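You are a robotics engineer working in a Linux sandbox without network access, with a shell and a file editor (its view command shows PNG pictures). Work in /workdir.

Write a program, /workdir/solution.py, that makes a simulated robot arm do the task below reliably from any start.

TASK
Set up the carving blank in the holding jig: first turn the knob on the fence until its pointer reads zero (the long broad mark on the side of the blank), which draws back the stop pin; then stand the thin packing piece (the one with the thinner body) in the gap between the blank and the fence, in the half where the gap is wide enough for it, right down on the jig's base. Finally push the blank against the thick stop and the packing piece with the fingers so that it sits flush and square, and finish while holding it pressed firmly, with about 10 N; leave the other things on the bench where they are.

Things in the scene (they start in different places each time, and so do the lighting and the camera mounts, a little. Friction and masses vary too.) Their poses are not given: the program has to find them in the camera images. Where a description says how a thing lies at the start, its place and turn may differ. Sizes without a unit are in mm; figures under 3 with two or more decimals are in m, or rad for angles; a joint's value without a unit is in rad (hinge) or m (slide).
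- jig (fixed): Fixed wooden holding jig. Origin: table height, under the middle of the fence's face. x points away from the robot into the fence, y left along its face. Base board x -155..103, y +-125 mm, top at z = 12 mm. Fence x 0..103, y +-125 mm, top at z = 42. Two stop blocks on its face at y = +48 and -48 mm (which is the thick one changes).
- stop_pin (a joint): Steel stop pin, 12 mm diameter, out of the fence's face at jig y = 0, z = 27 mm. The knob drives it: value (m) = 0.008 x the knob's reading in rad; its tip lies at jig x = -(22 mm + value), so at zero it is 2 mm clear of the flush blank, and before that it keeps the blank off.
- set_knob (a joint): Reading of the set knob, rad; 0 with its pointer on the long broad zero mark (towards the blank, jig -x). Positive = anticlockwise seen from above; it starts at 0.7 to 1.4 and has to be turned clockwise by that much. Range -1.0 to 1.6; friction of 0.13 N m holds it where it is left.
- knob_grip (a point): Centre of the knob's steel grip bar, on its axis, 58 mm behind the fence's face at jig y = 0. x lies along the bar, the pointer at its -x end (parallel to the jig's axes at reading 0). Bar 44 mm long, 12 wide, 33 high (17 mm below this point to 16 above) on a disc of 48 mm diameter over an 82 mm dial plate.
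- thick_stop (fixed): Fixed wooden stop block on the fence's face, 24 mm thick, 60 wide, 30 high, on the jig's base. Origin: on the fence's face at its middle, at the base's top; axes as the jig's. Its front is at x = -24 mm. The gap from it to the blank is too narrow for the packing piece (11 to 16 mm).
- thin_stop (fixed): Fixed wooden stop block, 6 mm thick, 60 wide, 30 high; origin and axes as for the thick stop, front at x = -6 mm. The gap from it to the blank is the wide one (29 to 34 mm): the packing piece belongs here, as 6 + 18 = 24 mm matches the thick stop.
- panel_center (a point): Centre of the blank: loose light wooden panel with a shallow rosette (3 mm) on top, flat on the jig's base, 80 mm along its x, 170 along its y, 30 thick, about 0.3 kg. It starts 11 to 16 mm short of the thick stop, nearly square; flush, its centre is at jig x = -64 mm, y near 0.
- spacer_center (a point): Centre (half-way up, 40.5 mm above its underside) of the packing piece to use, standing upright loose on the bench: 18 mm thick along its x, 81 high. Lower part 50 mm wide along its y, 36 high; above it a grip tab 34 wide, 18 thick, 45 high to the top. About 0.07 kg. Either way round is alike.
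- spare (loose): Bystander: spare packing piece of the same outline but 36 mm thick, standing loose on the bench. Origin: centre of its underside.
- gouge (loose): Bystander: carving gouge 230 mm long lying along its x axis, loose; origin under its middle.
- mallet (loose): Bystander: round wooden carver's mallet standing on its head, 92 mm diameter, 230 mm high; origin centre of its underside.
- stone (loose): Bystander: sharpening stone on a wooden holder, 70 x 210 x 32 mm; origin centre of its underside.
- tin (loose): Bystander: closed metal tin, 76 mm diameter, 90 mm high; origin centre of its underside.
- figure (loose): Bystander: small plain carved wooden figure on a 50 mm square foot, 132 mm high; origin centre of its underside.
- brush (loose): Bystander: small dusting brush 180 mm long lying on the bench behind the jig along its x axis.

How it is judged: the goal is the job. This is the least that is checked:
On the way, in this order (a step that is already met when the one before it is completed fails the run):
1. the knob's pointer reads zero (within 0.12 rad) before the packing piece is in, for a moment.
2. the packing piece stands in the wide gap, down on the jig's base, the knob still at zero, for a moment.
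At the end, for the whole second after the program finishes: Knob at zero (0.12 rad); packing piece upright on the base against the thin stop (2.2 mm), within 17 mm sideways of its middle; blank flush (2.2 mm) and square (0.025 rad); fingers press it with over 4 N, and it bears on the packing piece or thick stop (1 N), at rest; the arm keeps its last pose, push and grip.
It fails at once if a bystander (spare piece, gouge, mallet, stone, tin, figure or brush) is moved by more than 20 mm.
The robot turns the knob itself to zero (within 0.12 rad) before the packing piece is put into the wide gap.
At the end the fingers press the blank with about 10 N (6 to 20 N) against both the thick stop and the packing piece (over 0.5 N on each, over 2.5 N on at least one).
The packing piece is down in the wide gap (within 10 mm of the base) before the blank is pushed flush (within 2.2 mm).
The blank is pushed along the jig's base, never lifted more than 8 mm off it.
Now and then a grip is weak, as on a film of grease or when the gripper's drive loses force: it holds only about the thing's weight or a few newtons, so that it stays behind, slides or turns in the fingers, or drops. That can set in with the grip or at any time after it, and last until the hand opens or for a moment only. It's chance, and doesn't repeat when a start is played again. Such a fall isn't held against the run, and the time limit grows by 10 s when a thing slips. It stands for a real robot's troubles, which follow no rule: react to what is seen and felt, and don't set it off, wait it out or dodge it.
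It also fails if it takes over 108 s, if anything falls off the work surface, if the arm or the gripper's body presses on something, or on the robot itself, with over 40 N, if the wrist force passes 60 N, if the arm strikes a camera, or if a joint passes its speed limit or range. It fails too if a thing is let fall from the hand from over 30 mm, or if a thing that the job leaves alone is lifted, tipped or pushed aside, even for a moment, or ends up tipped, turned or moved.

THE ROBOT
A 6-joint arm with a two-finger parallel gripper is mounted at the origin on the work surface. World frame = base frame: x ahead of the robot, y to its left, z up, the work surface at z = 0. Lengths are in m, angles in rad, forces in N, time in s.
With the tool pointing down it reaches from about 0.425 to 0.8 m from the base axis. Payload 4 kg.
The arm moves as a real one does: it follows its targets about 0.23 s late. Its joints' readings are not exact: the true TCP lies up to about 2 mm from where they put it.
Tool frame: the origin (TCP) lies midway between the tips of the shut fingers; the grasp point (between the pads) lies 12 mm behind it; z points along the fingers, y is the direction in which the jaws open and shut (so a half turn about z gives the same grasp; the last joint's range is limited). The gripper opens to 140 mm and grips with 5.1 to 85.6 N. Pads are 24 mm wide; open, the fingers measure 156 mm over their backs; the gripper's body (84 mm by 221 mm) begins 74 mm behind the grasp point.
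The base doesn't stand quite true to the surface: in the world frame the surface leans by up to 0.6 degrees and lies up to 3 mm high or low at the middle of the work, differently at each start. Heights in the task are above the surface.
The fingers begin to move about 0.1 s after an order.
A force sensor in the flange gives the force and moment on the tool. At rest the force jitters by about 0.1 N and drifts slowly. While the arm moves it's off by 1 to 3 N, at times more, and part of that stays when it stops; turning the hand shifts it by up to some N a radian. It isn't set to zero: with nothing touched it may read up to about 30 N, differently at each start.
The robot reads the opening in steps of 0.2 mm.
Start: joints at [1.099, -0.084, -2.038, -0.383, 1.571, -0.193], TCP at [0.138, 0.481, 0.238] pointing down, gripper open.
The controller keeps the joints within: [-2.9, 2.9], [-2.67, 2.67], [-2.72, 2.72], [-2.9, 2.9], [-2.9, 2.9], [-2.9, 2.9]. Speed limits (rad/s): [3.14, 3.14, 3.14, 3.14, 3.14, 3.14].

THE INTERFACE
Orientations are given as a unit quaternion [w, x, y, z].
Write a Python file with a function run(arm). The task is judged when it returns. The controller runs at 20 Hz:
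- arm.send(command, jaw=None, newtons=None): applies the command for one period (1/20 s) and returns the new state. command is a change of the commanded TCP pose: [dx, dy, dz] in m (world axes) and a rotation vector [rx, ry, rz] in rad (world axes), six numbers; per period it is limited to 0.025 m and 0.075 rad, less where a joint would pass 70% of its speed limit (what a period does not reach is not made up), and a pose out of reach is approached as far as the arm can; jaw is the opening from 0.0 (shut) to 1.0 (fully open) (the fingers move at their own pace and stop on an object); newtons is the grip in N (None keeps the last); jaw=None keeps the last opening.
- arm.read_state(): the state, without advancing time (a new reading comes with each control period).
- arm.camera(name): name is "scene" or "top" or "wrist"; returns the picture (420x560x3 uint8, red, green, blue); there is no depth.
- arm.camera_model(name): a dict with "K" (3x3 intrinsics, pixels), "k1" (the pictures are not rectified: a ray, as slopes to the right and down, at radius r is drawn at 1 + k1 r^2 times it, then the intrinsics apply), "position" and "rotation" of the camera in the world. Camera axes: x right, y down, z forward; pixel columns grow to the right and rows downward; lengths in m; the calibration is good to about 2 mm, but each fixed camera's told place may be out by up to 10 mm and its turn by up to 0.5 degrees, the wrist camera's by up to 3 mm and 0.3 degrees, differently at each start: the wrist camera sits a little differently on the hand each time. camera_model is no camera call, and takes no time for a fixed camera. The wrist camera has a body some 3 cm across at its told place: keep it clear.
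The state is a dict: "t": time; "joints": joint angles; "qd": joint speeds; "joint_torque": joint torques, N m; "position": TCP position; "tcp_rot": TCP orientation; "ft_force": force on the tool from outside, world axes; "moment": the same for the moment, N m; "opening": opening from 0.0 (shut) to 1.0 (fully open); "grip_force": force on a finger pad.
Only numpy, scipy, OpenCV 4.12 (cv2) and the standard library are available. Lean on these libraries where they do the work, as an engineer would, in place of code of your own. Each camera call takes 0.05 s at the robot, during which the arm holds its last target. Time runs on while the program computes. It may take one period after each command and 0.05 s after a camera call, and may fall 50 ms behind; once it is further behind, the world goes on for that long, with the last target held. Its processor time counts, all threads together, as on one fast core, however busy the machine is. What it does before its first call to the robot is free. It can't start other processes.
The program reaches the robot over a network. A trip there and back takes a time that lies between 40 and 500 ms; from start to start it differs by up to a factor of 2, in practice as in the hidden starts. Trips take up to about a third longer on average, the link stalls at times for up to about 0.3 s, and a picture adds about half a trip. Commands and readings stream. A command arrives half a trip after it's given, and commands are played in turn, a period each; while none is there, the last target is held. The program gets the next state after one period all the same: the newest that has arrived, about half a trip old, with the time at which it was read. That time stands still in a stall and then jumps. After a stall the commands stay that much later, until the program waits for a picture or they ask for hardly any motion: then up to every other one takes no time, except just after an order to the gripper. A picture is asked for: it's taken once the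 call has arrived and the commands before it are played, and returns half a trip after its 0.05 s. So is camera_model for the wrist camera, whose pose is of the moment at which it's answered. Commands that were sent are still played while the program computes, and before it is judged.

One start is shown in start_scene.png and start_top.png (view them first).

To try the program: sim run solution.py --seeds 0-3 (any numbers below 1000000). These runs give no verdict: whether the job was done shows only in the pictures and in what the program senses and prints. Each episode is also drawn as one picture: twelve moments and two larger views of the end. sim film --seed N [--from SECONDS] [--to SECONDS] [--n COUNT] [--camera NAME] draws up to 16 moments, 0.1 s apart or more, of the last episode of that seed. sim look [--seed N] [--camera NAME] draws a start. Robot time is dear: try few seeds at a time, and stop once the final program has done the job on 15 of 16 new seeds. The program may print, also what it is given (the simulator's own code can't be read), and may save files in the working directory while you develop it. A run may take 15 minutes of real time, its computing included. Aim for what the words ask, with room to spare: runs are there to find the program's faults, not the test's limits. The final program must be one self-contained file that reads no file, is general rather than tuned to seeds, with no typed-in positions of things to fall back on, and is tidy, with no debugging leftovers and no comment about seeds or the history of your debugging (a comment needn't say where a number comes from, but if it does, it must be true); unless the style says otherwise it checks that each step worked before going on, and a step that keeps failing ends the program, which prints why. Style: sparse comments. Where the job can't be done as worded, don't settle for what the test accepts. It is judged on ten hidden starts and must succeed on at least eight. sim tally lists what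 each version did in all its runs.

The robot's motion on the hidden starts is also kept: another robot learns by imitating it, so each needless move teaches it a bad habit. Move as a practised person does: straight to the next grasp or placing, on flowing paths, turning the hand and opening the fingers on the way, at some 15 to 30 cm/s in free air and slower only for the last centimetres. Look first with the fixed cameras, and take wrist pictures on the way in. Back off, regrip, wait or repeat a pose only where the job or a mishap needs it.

View /workdir/start_scene.png

View /workdir/start_top.png

```bash
cd /workdir; ls -la; sim --help; sim run --help; sim look --help; sim film --help; nproc; python3 -c "import cv2,scipy,numpy;print(cv2.__version__,scipy.__version__,numpy.__version__)"
```

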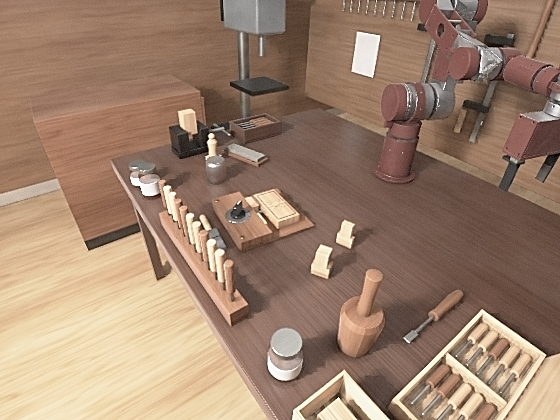

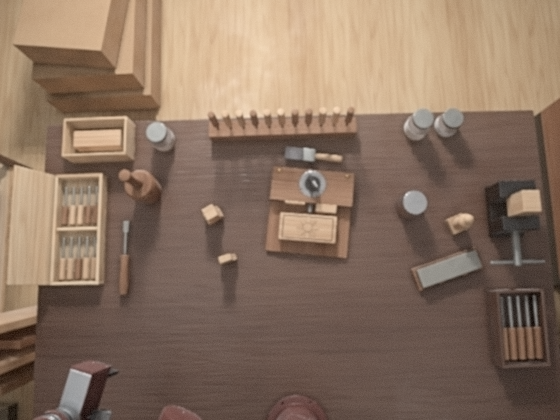

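```text
total 720
drwxr-xr-x  3 agent agent   4096 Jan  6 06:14 .
drwxr-xr-x 23 root  root    4096 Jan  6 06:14 ..
drwxr-xr-x  2 agent agent   4096 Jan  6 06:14 pics
-rw-r--r--  1 agent agent 401688 Jan  1  1970 start_scene.png
-rw-r--r--  1 agent agent 318636 Jan  1  1970 start_top.png
usage: sim [-h] {run,look,film,tally} ...

positional arguments:
  {run,look,film,tally}

options:
  -h, --help            show this help message and exit
usage: sim run [-h] [--seeds SEEDS] [--film] program

positional arguments:
  program

options:
  -h, --help     show this help message and exit
  --seeds SEEDS
  --film
usage: sim look [-h] [--seed SEED] [--camera CAMERA]

options:
  -h, --help       show this help message and exit
  --seed SEED
  --camera CAMERA
usage: sim film [-h] [--seed SEED] [--from START] [--to STOP] [--n N]
                [--camera CAMERA]

options:
  -h, --help       show this help message and exit
  --seed SEED
  --from START
  --to STOP
  --n N
  --camera CAMERA
4
4.12.0 1.16.1 2.3.5
```

```bash
cd /workdir; for s in 1 2 3 4 5 6; do sim look --seed $s --camera top; done; sim look --seed 1 --camera wrist; sim look --seed 1; ls pics; sim tally
```

```text
picture: /workdir/pics/look_1.png
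picture: /workdir/pics/look_2.png
picture: /workdir/pics/look_3.png
picture: /workdir/pics/look_4.png
picture: /workdir/pics/look_5.png
picture: /workdir/pics/look_6.png
picture: /workdir/pics/look_7.png
picture: /workdir/pics/look_8.png
look_1.png
look_2.png
look_3.png
look_4.png
look_5.png
look_6.png
look_7.png
look_8.png
no runs yet
```

```bash
cd /workdir; python3 -c "
import cv2,numpy as np
im=[cv2.imread(f'pics/look_{i}.png') for i in range(1,9)]
print([i.shape for i in im])
cv2.imwrite('m.png',np.vstack([np.hstack(im[:3]),np.hstack(im[3:6]),np.hstack(im[6:8]+[im[0]*0])]))"
```

View /workdir/m.png

```text
[(420, 560, 3), (420, 560, 3), (420, 560, 3), (420, 560, 3), (420, 560, 3), (420, 560, 3), (420, 560, 3), (420, 560, 3)]
```

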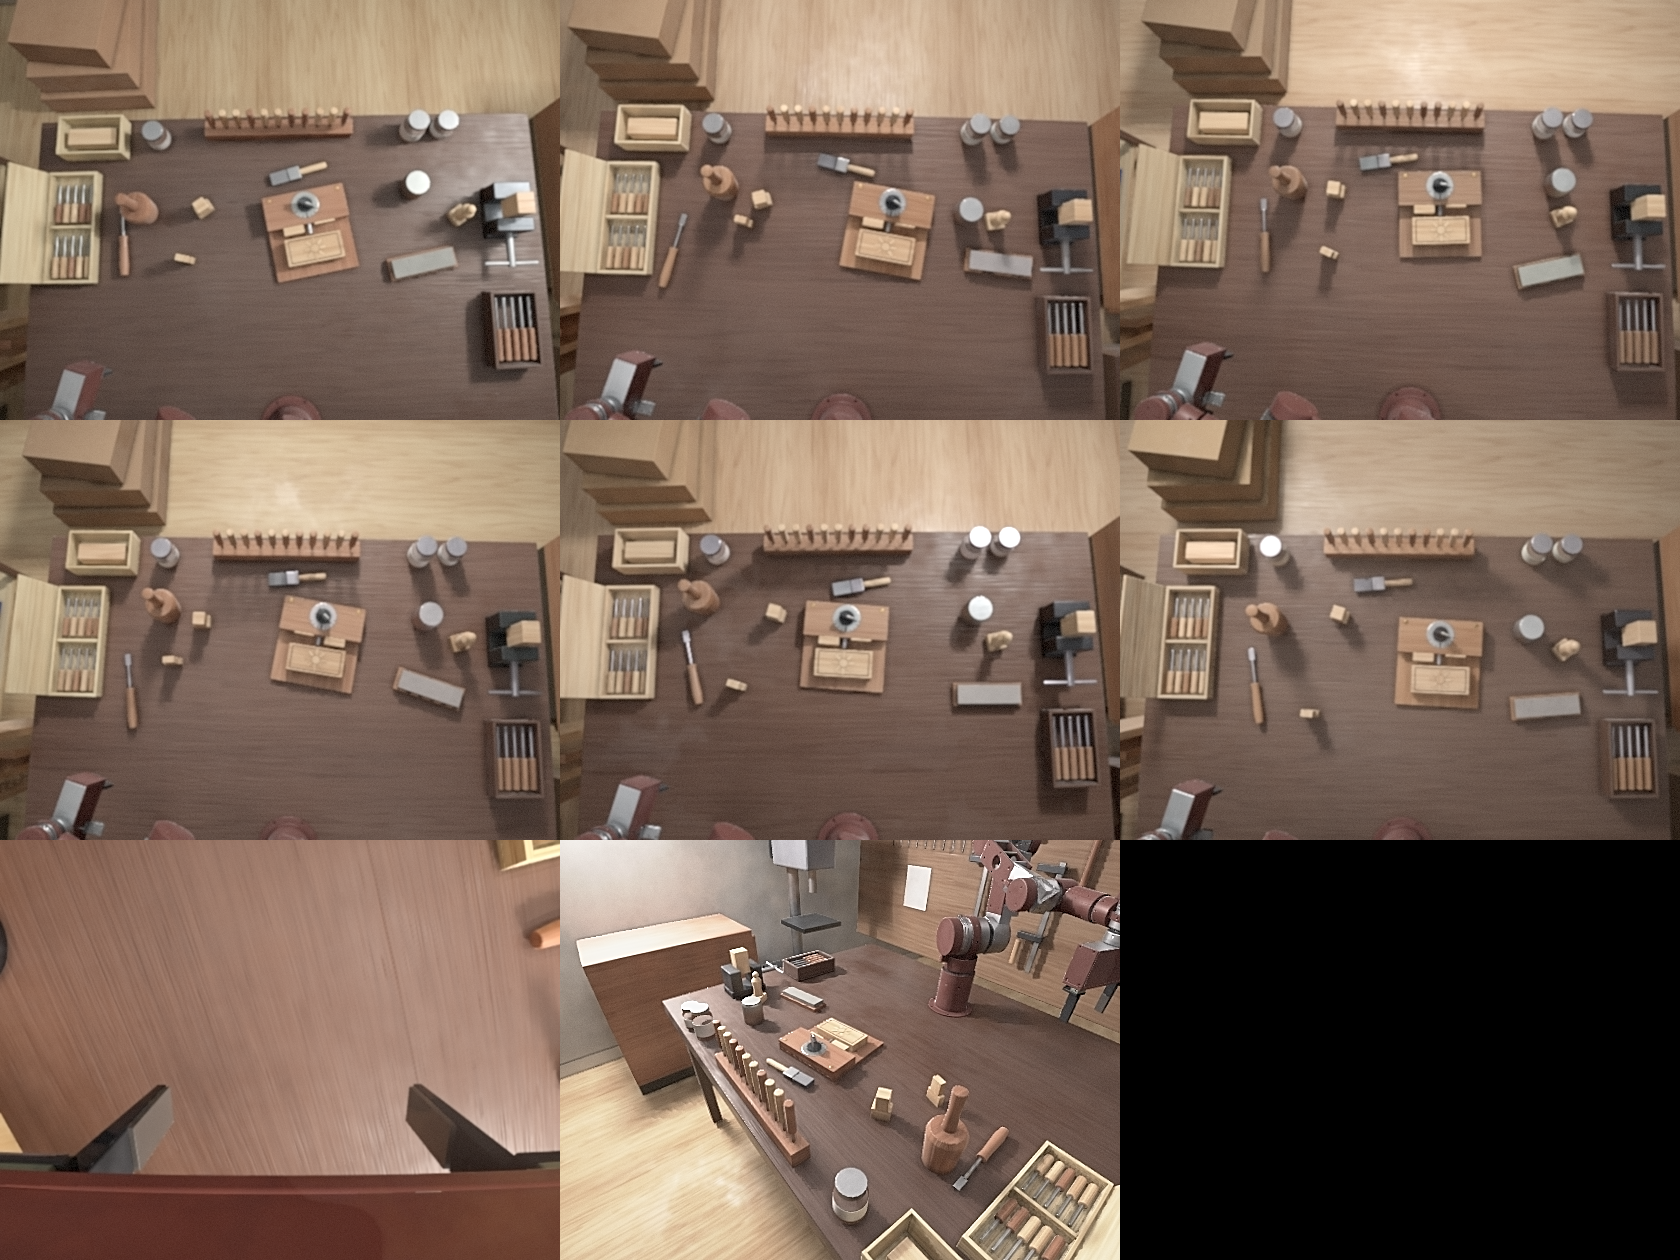

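```bash
cd /workdir; mkdir -p d; cat > e0.py <<'E'
import numpy as np, pickle, time
def run(arm):
    np.set_printoptions(precision=4,suppress=True)
    s=arm.read_state(); print(s)
    for c in ('top','scene','wrist'):
        m=arm.camera_model(c); print(c,m, arm.read_state()['t'])
        im=arm.camera(c); print(arm.read_state()['t'])
    for i in range(5):
        s=arm.send([0]*6); print(s['t'])
E
sim run e0.py --seeds 1
python3 -c "
import cv2,numpy as np
a=cv2.imread('pics/look_1.png')[150:300,150:380]; b=cv2.imread('pics/look_8.png')[160:310,200:430]
cv2.imwrite('m.png',cv2.resize(np.vstack([a,b]),None,fx=5,fy=5,interpolation=cv2.INTER_CUBIC))"
```

View /workdir/m.png

```text
seed 1: ran (2.91 s)
  peaks (forces smoothed over 0.04 s; joint_speed as a share of its limit): {'wrist_N': 0.09, 'joint_speed': 0.0}
  printed:
    {'t': 0.0, 'joints': array([ 1.0986, -0.0838, -2.0472, -0.3786,  1.5709, -0.1925]), 'qd': array([-0.0013,  0.0005, -0.0001, -0.0008, -0.0003,  0.0002]), 'joint_torque': array([ -0.2018, -25.9333,  25.7861,  -6.098 ,   0.0076,   0.0203]), 'position': array([0.1358, 0.4763, 0.2326]), 'tcp_rot': array([ 0.0031,  0.7987,  0.6016, -0.0063]), 'ft_force': array([  1.9767, -12.602 ,  -5.7163]), 'moment': array([-0.1363,  0.0484, -0.1382]), 'grip_force': 0.0, 'opening': 1.0001423892923254}
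    top {'K': array([[463.2166,   0.    , 289.1134],
           [  0.    , 463.2166, 213.6332],
           [  0.    ,   0.    ,   1.    ]]), 'k1': -0.05277625972595439, 'position': array([0.4024, 0.0015, 1.4221]), 'rotation': array([ 0.0555, -0.6977,  0.7123, -0.0527])} 0.0
    0.225
    scene {'K': array([[321.0231,   0.    , 277.9322],
           [  0.    , 321.0231, 207.269 ],
           [  0.    ,   0.    ,   1.    ]]), 'k1': -0.06013530139893521, 'position': array([1.1125, 0.6393, 0.6445]), 'rotation': array([-0.1524,  0.2867,  0.8441, -0.4266])} 0.225
    0.5833
    wrist {'K': array([[329.1422,   0.    , 281.3622],
           [  0.    , 329.1422, 212.4024],
           [  0.    ,   0.    ,   1.    ]]), 'k1': -0.06341236201284942, 'position': array([0.1533, 0.5571, 0.4115]), 'rotation': array([ 0.1384,  0.9806, -0.1374, -0.0205])} 0.775
    1.1583
    1.2083
    1.2583
    1.3083
    1.3583
    1.4
seed 1 drawn, picture: /workdir/pics/film_1_1.png
1 run
```

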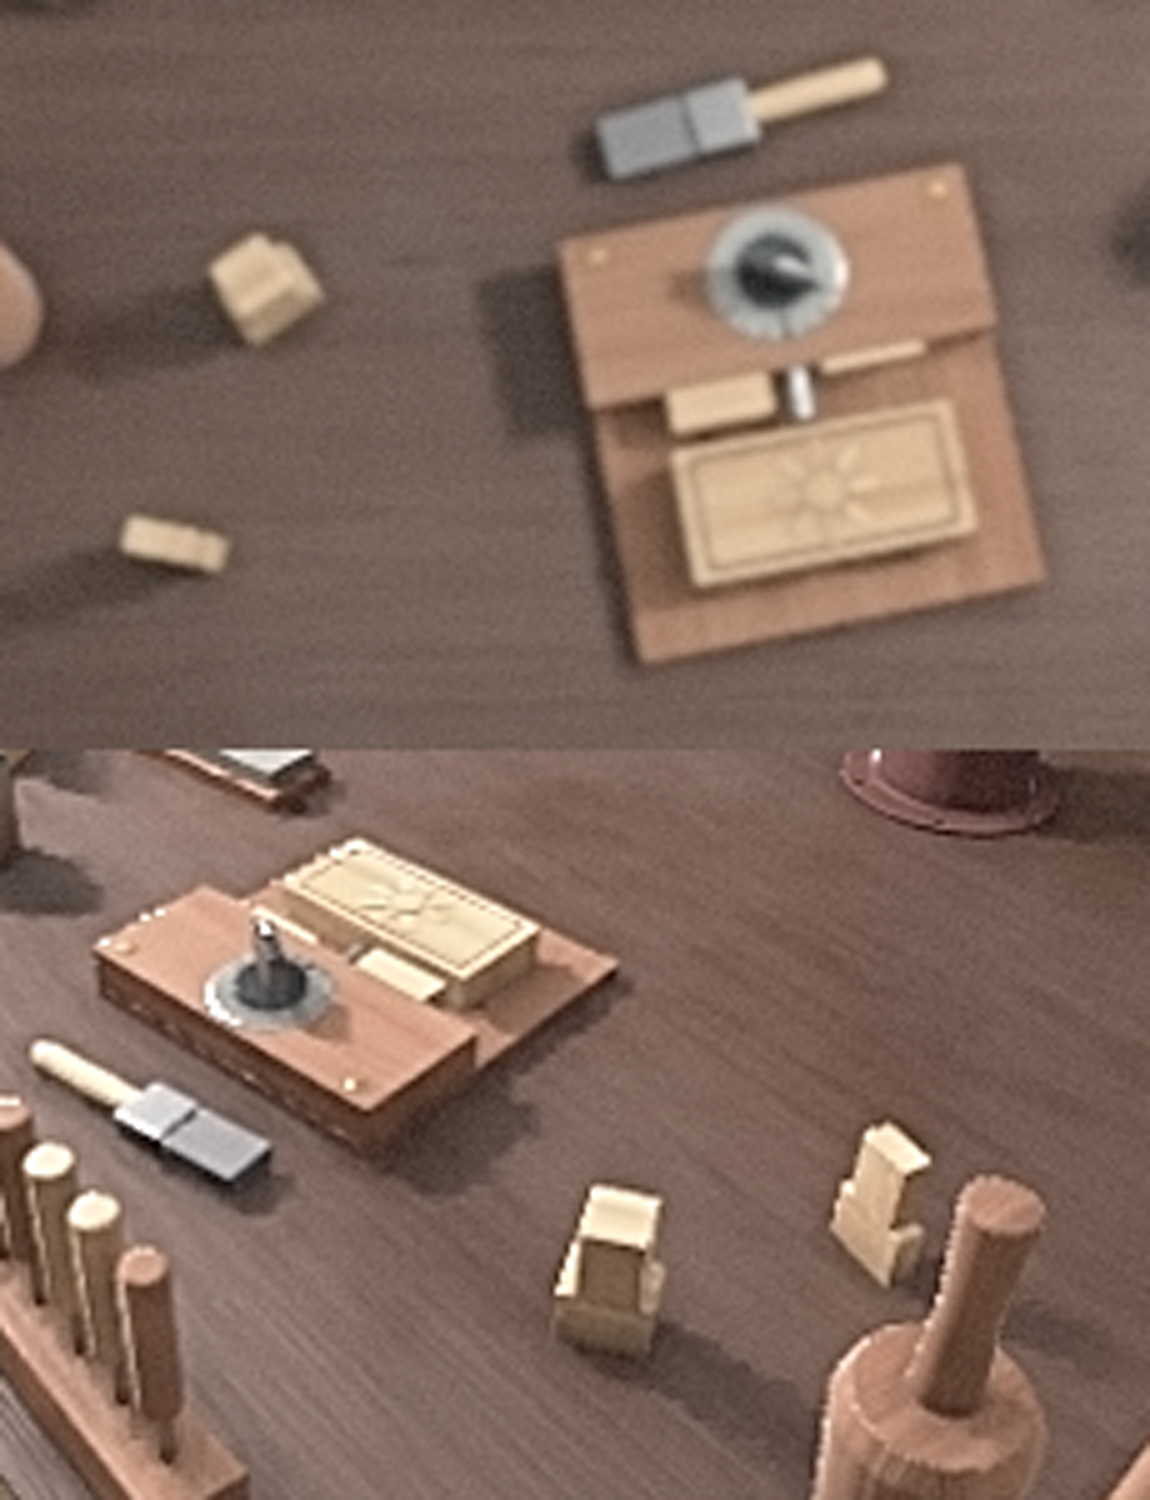

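```bash
cd /workdir; mkdir -p look; for s in $(seq 1 36); do p=$(sim look --seed $s --camera top | awk '{print $2}'); mv $p look/top_$s.png; done; python3 -c "
import cv2,numpy as np
im=[cv2.imread(f'look/top_{i}.png')[130:330,90:410] for i in range(7,37)]
cv2.imwrite('m.png',np.vstack([np.hstack(im[i*5:i*5+5]) for i in range(6)]))"
```

View /workdir/m.png

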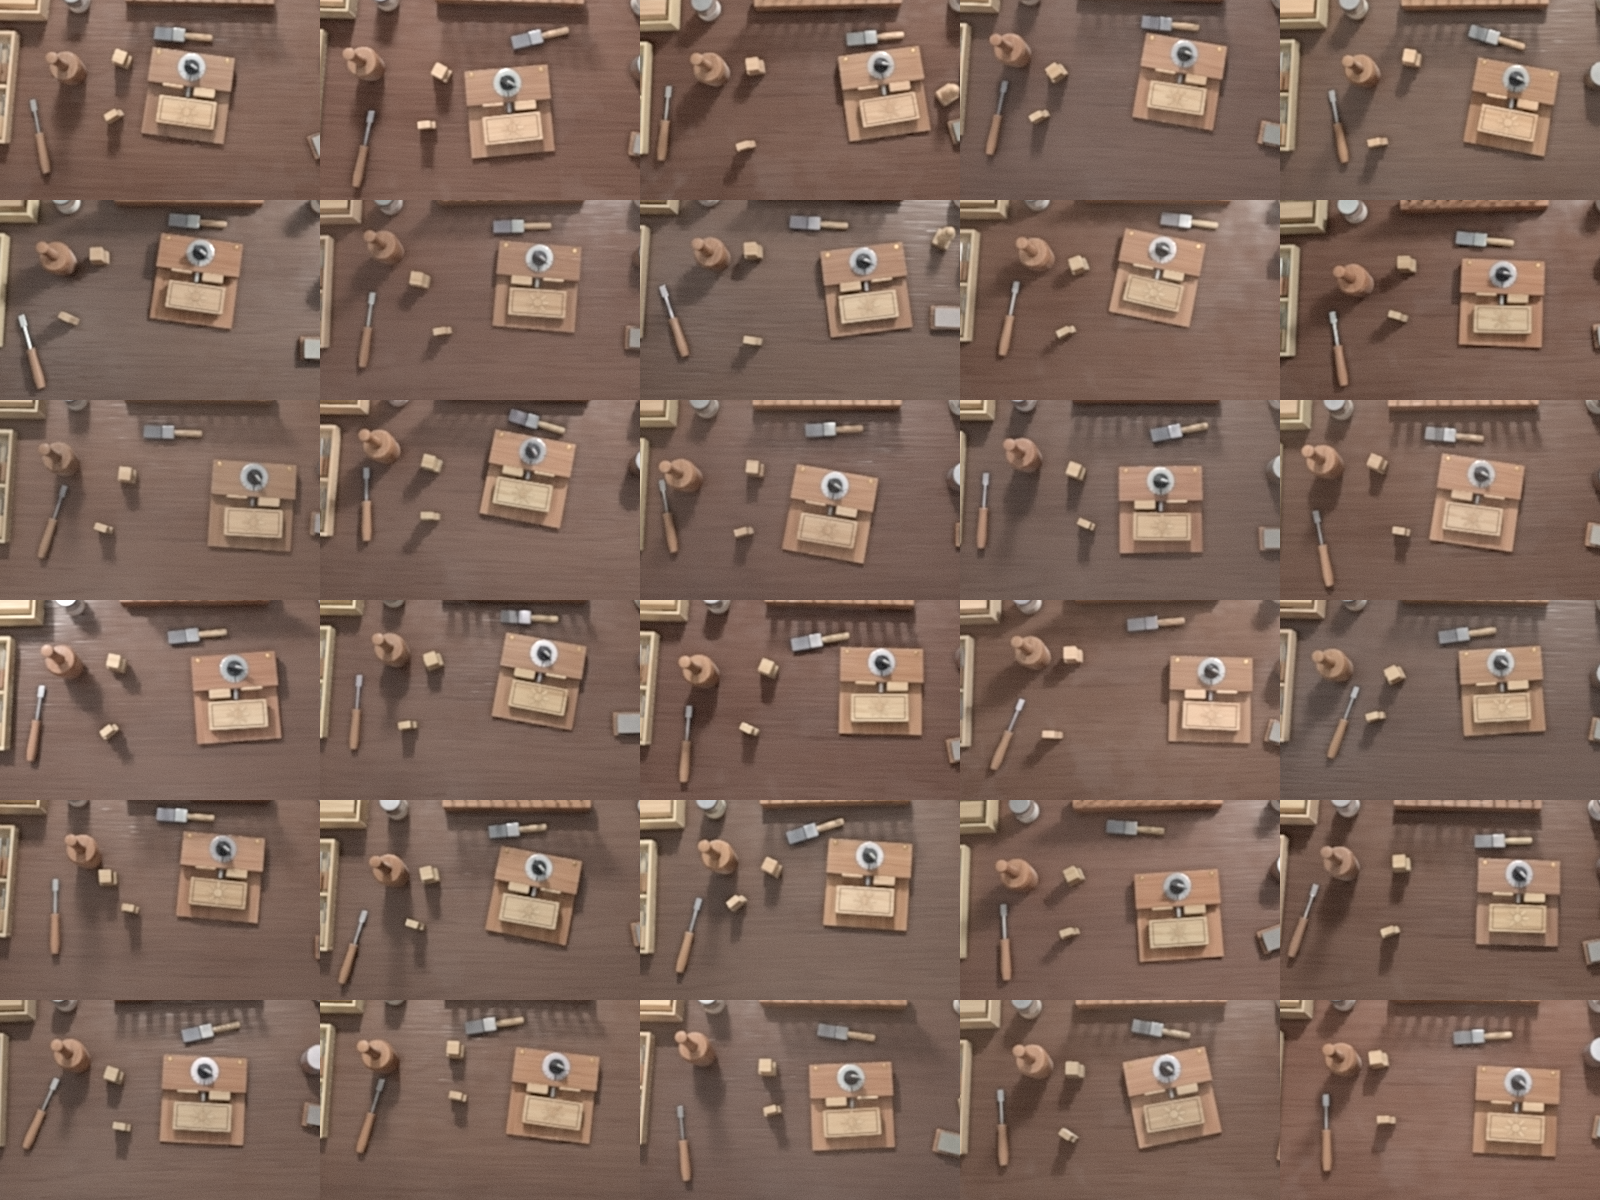

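```bash
cd /workdir; cat > vis0.py <<'E'
import numpy as np, cv2
from scipy.spatial.transform import Rotation as Rot
def rot(q): return Rot.from_quat(q,scalar_first=True).as_matrix()
def rz(a):
    c,s=np.cos(a),np.sin(a); return np.array([[c,-s,0],[s,c,0],[0,0,1.]])
class View:
    def __init__(s,img,K,k1,p,R):
        s.img,s.K,s.k1,s.p,s.R=img,np.array(K),k1,np.array(p),R
    def project(s,P):
        c=(P-s.p)@s.R; u=c[...,:2]/c[...,2:]
        u=u*(1+s.k1*(u*u).sum(-1,keepdims=True))
        return u*[s.K[0,0],s.K[1,1]]+s.K[:2,2]
    def plan(s,xs,ys,z):
        X,Y=np.meshgrid(xs,ys,indexing='ij')
        uv=s.project(np.dstack([X,Y,np.full_like(X,z)])).astype(np.float32)
        return cv2.remap(s.img,uv,None,cv2.INTER_LINEAR,borderMode=cv2.BORDER_REPLICATE)
def top(i):
    return View(cv2.imread(f'look/top_{i}.png')[...,::-1].copy(),[[463.2,0,289.1],[0,463.2,213.6],[0,0,1]],-.0528,[.4024,.0015,1.4221],rot([0.0555,-0.6977,0.7123,-0.0527]))
if __name__=='__main__':
    o=[]
    for i in (2,4,12,13,26,27,29,33):
        v=top(i); p=v.plan(np.arange(.85,.35,-.003),np.arange(.6,-.3,-.003),.042)
        lab=cv2.cvtColor(p,cv2.COLOR_RGB2Lab)
        g=p.astype(float); y=(np.log(g[...,1]+5)-np.log(g[...,2]+5))
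        r=(np.log(g[...,0]+5)-np.log(g[...,1]+5))
        f=lambda a:cv2.cvtColor(np.clip(a,0,255).astype(np.uint8),cv2.COLOR_GRAY2RGB)
        o.append(np.hstack([p,f(lab[...,0]),f((lab[...,2]-128.)*8),f((lab[...,1]-128.)*10+60),f(y*600),f(r*500)]))
    cv2.imwrite('m.png',np.vstack(o)[...,::-1])
E
python3 vis0.py
```

View /workdir/m.png

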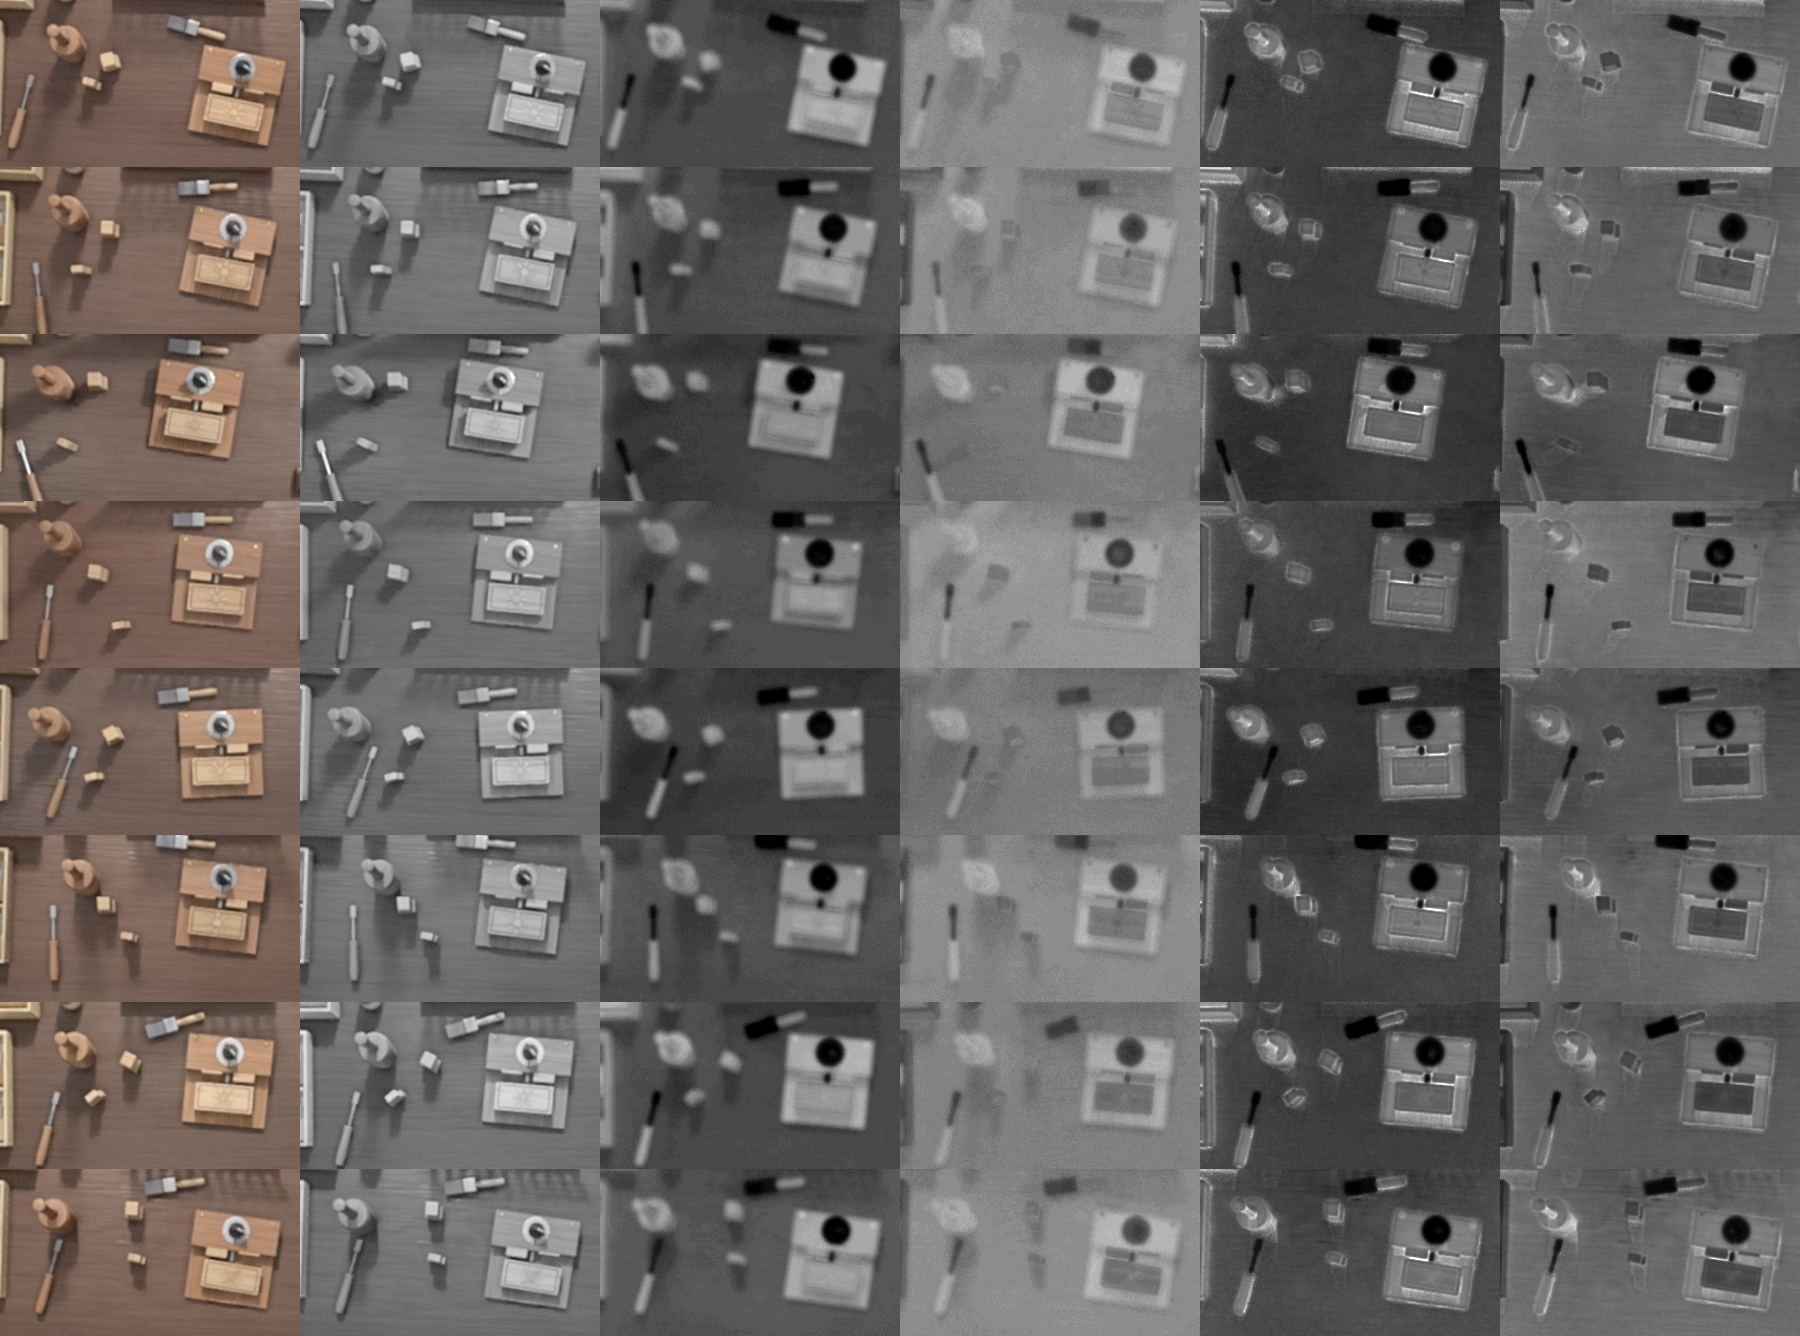

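```bash
cd /workdir; cat > vis1.py <<'E'
from vis0 import *
STEP=.003
XS=np.arange(.25,.90,STEP); YS=np.arange(-.6,.6,STEP)
def coarse_jig(v):
    lab=cv2.cvtColor(v.plan(XS,YS,.042),cv2.COLOR_RGB2Lab).astype(np.float32)
    b=cv2.resize(lab[...,2],None,fx=.5,fy=.5,interpolation=cv2.INTER_AREA)
    g=np.arange(-30,31)*2*STEP
    X,Y=np.meshgrid(g,g,indexing='ij'); best=(-1,)
    for a in np.arange(-.8,.81,.05):
        x=np.cos(a)*X+np.sin(a)*Y-.026; y=-np.sin(a)*X+np.cos(a)*Y
        t=((x>-.155)&(x<.103)&(abs(y)<.125))*1.-1.6*(np.hypot(x-.058,y)<.041)
        r=cv2.matchTemplate(b,cv2.GaussianBlur(t.astype(np.float32),(0,0),.8),cv2.TM_CCOEFF_NORMED)
        _,s,_,(j,i)=cv2.minMaxLoc(r)
        if s>best[0]: best=(s,XS[2*i+60]+STEP/2+.026*np.cos(a),YS[2*j+60]+STEP/2+.026*np.sin(a),a)
    return best
def blobs(v):
    lab=cv2.cvtColor(v.plan(XS,YS,.06),cv2.COLOR_RGB2Lab).astype(np.float32)
    L=lab[...,0]; 
    th=cv2.morphologyEx(cv2.GaussianBlur(L,(0,0),.7),cv2.MORPH_TOPHAT,np.ones((27,27),np.uint8))
    b=lab[...,2]-np.median(lab[...,2])
    m=((th>35)&(b>3)).astype(np.uint8)
    n,lb,st,ce=cv2.connectedComponentsWithStats(m)
    out=[]
    for k in range(1,n):
        if 60<st[k,4]<420:
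            P=np.argwhere(lb==k); (c,wh,a)=cv2.minAreaRect(P.astype(np.float32))
            w,V=np.linalg.eigh(np.cov(P.T))
            out.append((XS[0]+c[0]*STEP,YS[0]+c[1]*STEP,np.arctan(V[1,0]/V[0,0]),st[k,4],sorted(np.round(np.array(wh)*3+3)),np.median(lab[lb==k],0)))
    return out,m
if __name__=='__main__':
    import time
    o=[]
    for i in range(1,37):
        v=top(i); t=time.time(); j=coarse_jig(v); t=time.time()-t
        B,m=blobs(v); o.append(m[::-1,::-1]*255)
        print(i,np.round(j,3),round(t,2),[(round(b[0],3),round(b[1],3),round(b[2],2),int(b[3]),*map(int,b[4])) for b in B if .35<b[0]<.75 and .1<b[1]<.45].__repr__().replace('np.float64',''))
    cv2.imwrite('m.png',np.vstack([np.hstack(o[i*4:i*4+4]) for i in range(6)]))
E
python3 vis1.py
```

View /workdir/m.png

```text
1 [ 0.94   0.583 -0.053  0.2  ] 0.29 [((0.487), (0.316), (-0.25), 149, 25, 65), ((0.642), (0.264), (-0.78), 306, 55, 61)]
2 [ 0.945  0.589 -0.112 -0.2  ] 0.06 [((0.603), (0.322), (-0.41), 195, 37, 65), ((0.667), (0.269), (-0.21), 295, 56, 60)]
3 [ 0.848  0.644 -0.088  0.   ] 0.06 [((0.51), (0.436), (-1.54), 135, 18, 108), ((0.504), (0.246), (-0.4), 123, 28, 58), ((0.695), (0.226), (-0.41), 263, 51, 60), ((0.739), (0.37), (-0.79), 326, 67, 103)]
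4 [ 0.92   0.613 -0.088 -0.2  ] 0.06 [((0.544), (0.354), (-0.09), 155, 27, 63), ((0.664), (0.27), (-0.41), 248, 51, 57)]
5 [ 0.854  0.607  0.017 -0.1  ] 0.06 [((0.469), (0.341), (-0.3), 152, 27, 63), ((0.525), (0.134), (1.46), 326, 30, 132), ((0.685), (0.223), (-0.59), 291, 48, 68)]
6 [ 0.944  0.553 -0.085 -0.1  ] 0.05 [((0.385), (0.303), (0.06), 112, 27, 57), ((0.692), (0.441), (-0.39), 397, 62, 112), ((0.682), (0.219), (-1.47), 176, 42, 45)]
7 [ 0.779  0.607  0.034 -0.15 ] 0.06 [((0.499), (0.155), (-0.68), 124, 42, 57), ((0.528), (0.264), (0.38), 139, 30, 56), ((0.702), (0.245), (0.88), 181, 43, 45)]
8 [0.867 0.565 0.039 0.05 ] 0.06 [((0.499), (0.281), (-0.04), 109, 27, 54), ((0.657), (0.24), (-0.31), 204, 45, 54)]
9 [ 0.856  0.613 -0.128  0.1  ] 0.06 [((0.439), (0.284), (0.2), 136, 27, 61), ((0.678), (0.26), (-0.31), 277, 54, 60)]
10 [ 0.92   0.649 -0.064 -0.2  ] 0.06 [((0.529), (0.365), (0.3), 170, 32, 66), ((0.66), (0.315), (0.1), 250, 55, 55)]
11 [ 0.946  0.571 -0.094 -0.2  ] 0.05 [((0.445), (0.413), (-1.34), 273, 29, 115), ((0.449), (0.309), (0.11), 148, 28, 63), ((0.701), (0.207), (-0.53), 275, 51, 63)]
12 [ 0.923  0.655  0.01  -0.15 ] 0.06 [((0.519), (0.394), (-0.4), 138, 24, 63), ((0.708), (0.306), (-0.4), 281, 54, 63)]
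13 [ 0.873  0.631 -0.049 -0.1  ] 0.07 [((0.48), (0.236), (0.06), 111, 24, 55), ((0.634), (0.303), (-0.41), 263, 45, 64)]
14 [ 0.922  0.625 -0.074  0.1  ] 0.06 [((0.451), (0.264), (-0.14), 126, 25, 59), ((0.724), (0.264), (-0.4), 265, 51, 63)]
15 [ 0.874  0.661  0.008 -0.2  ] 0.06 [((0.481), (0.285), (0.31), 103, 25, 51), ((0.681), (0.25), (0.01), 219, 50, 53), ((0.712), (0.117), (1.46), 64, 15, 57)]
16 [ 0.898  0.583 -0.066 -0.05 ] 0.07 [((0.379), (0.413), (-1.38), 278, 27, 114), ((0.525), (0.25), (-0.3), 109, 24, 56), ((0.68), (0.224), (-0.38), 244, 48, 60)]
17 [ 0.863  0.577 -0.157 -0.1  ] 0.07 [((0.49), (0.298), (-0.26), 84, 25, 41), ((0.651), (0.227), (1.16), 162, 42, 42), ((0.712), (0.409), (-1.31), 199, 48, 79)]
18 [ 0.897  0.661 -0.028 -0.2  ] 0.06 [((0.524), (0.272), (-0.08), 139, 24, 60), ((0.685), (0.268), (-0.49), 273, 46, 66)]
19 [ 0.941  0.553  0.032 -0.2  ] 0.06 [((0.448), (0.148), (-0.86), 131, 46, 55), ((0.479), (0.293), (0.15), 112, 24, 55), ((0.672), (0.266), (0.03), 171, 42, 42)]
20 [0.926 0.566 0.002 0.   ] 0.06 [((0.43), (0.104), (-0.01), 141, 33, 42), ((0.498), (0.225), (-0.38), 123, 26, 55), ((0.661), (0.255), (-0.57), 231, 46, 59)]
21 [ 0.92   0.589  0.01  -0.15 ] 0.07 [((0.48), (0.24), (-0.19), 86, 22, 46), ((0.689), (0.319), (1.47), 183, 43, 45)]
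22 [ 0.895  0.601 -0.105  0.05 ] 0.04 [((0.482), (0.275), (0.47), 152, 33, 59), ((0.676), (0.445), (-0.75), 132, 26, 65), ((0.689), (0.264), (1.33), 182, 43, 46), ((0.717), (0.426), (-0.36), 339, 63, 111)]
23 [ 0.921  0.649 -0.058 -0.2  ] 0.05 [((0.498), (0.347), (0.1), 100, 26, 43), ((0.696), (0.265), (-0.08), 237, 49, 58), ((0.72), (0.428), (-1.04), 82, 24, 45)]
24 [ 0.926  0.619 -0.12  -0.05 ] 0.05 [((0.486), (0.274), (-0.38), 140, 29, 61), ((0.669), (0.218), (-0.27), 225, 47, 59)]
25 [ 0.875  0.595 -0.15  -0.05 ] 0.05 [((0.471), (0.324), (-0.07), 122, 24, 63), ((0.711), (0.264), (-0.41), 273, 52, 64)]
26 [ 0.931  0.619 -0.063  0.05 ] 0.05 [((0.461), (0.427), (1.21), 245, 24, 116), ((0.526), (0.316), (0.11), 161, 31, 64), ((0.651), (0.26), (0.11), 243, 51, 57)]
27 [ 0.9    0.661 -0.061 -0.1  ] 0.05 [((0.475), (0.435), (-1.56), 201, 21, 111), ((0.547), (0.219), (-0.16), 88, 25, 40), ((0.643), (0.288), (-1.45), 163, 39, 45), ((0.74), (0.358), (-0.78), 398, 73, 105), ((0.715), (0.389), (-1.09), 79, 22, 50)]
28 [ 0.938  0.607 -0.04  -0.2  ] 0.05 [((0.501), (0.316), (-0.23), 114, 27, 55), ((0.651), (0.275), (-0.2), 238, 47, 59)]
29 [ 0.926  0.643 -0.085 -0.1  ] 0.05 [((0.568), (0.314), (0.49), 170, 38, 57), ((0.671), (0.207), (-0.66), 246, 47, 61), ((0.697), (0.406), (-1.16), 68, 24, 39)]
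30 [ 0.925  0.547 -0.051  0.05 ] 0.05 [((0.477), (0.274), (0.21), 123, 26, 59), ((0.651), (0.263), (-0.06), 225, 48, 57)]
31 [ 0.825  0.583 -0.114 -0.05 ] 0.06 [((0.481), (0.273), (0.25), 130, 29, 56), ((0.707), (0.427), (-0.61), 375, 68, 105), ((0.685), (0.24), (-0.41), 246, 51, 57)]
32 [ 0.913  0.595 -0.006 -0.05 ] 0.06 [((0.493), (0.237), (-0.21), 105, 25, 53), ((0.65), (0.27), (1.42), 173, 41, 44)]
33 [ 0.917  0.607 -0.098 -0.15 ] 0.05 [((0.584), (0.189), (-0.27), 140, 31, 55), ((0.728), (0.202), (1.36), 178, 42, 42)]
34 [ 0.956  0.578 -0.028  0.   ] 0.06 [((0.541), (0.206), (0.15), 148, 32, 56), ((0.673), (0.221), (0.19), 209, 45, 54)]
35 [ 0.874  0.601 -0.029  0.2  ] 0.05 [((0.666), (0.261), (-0.29), 194, 42, 57)]
36 [ 0.869  0.559 -0.108 -0.05 ] 0.05 [((0.514), (0.284), (-0.03), 111, 21, 54), ((0.7), (0.31), (-0.35), 254, 51, 60)]
```

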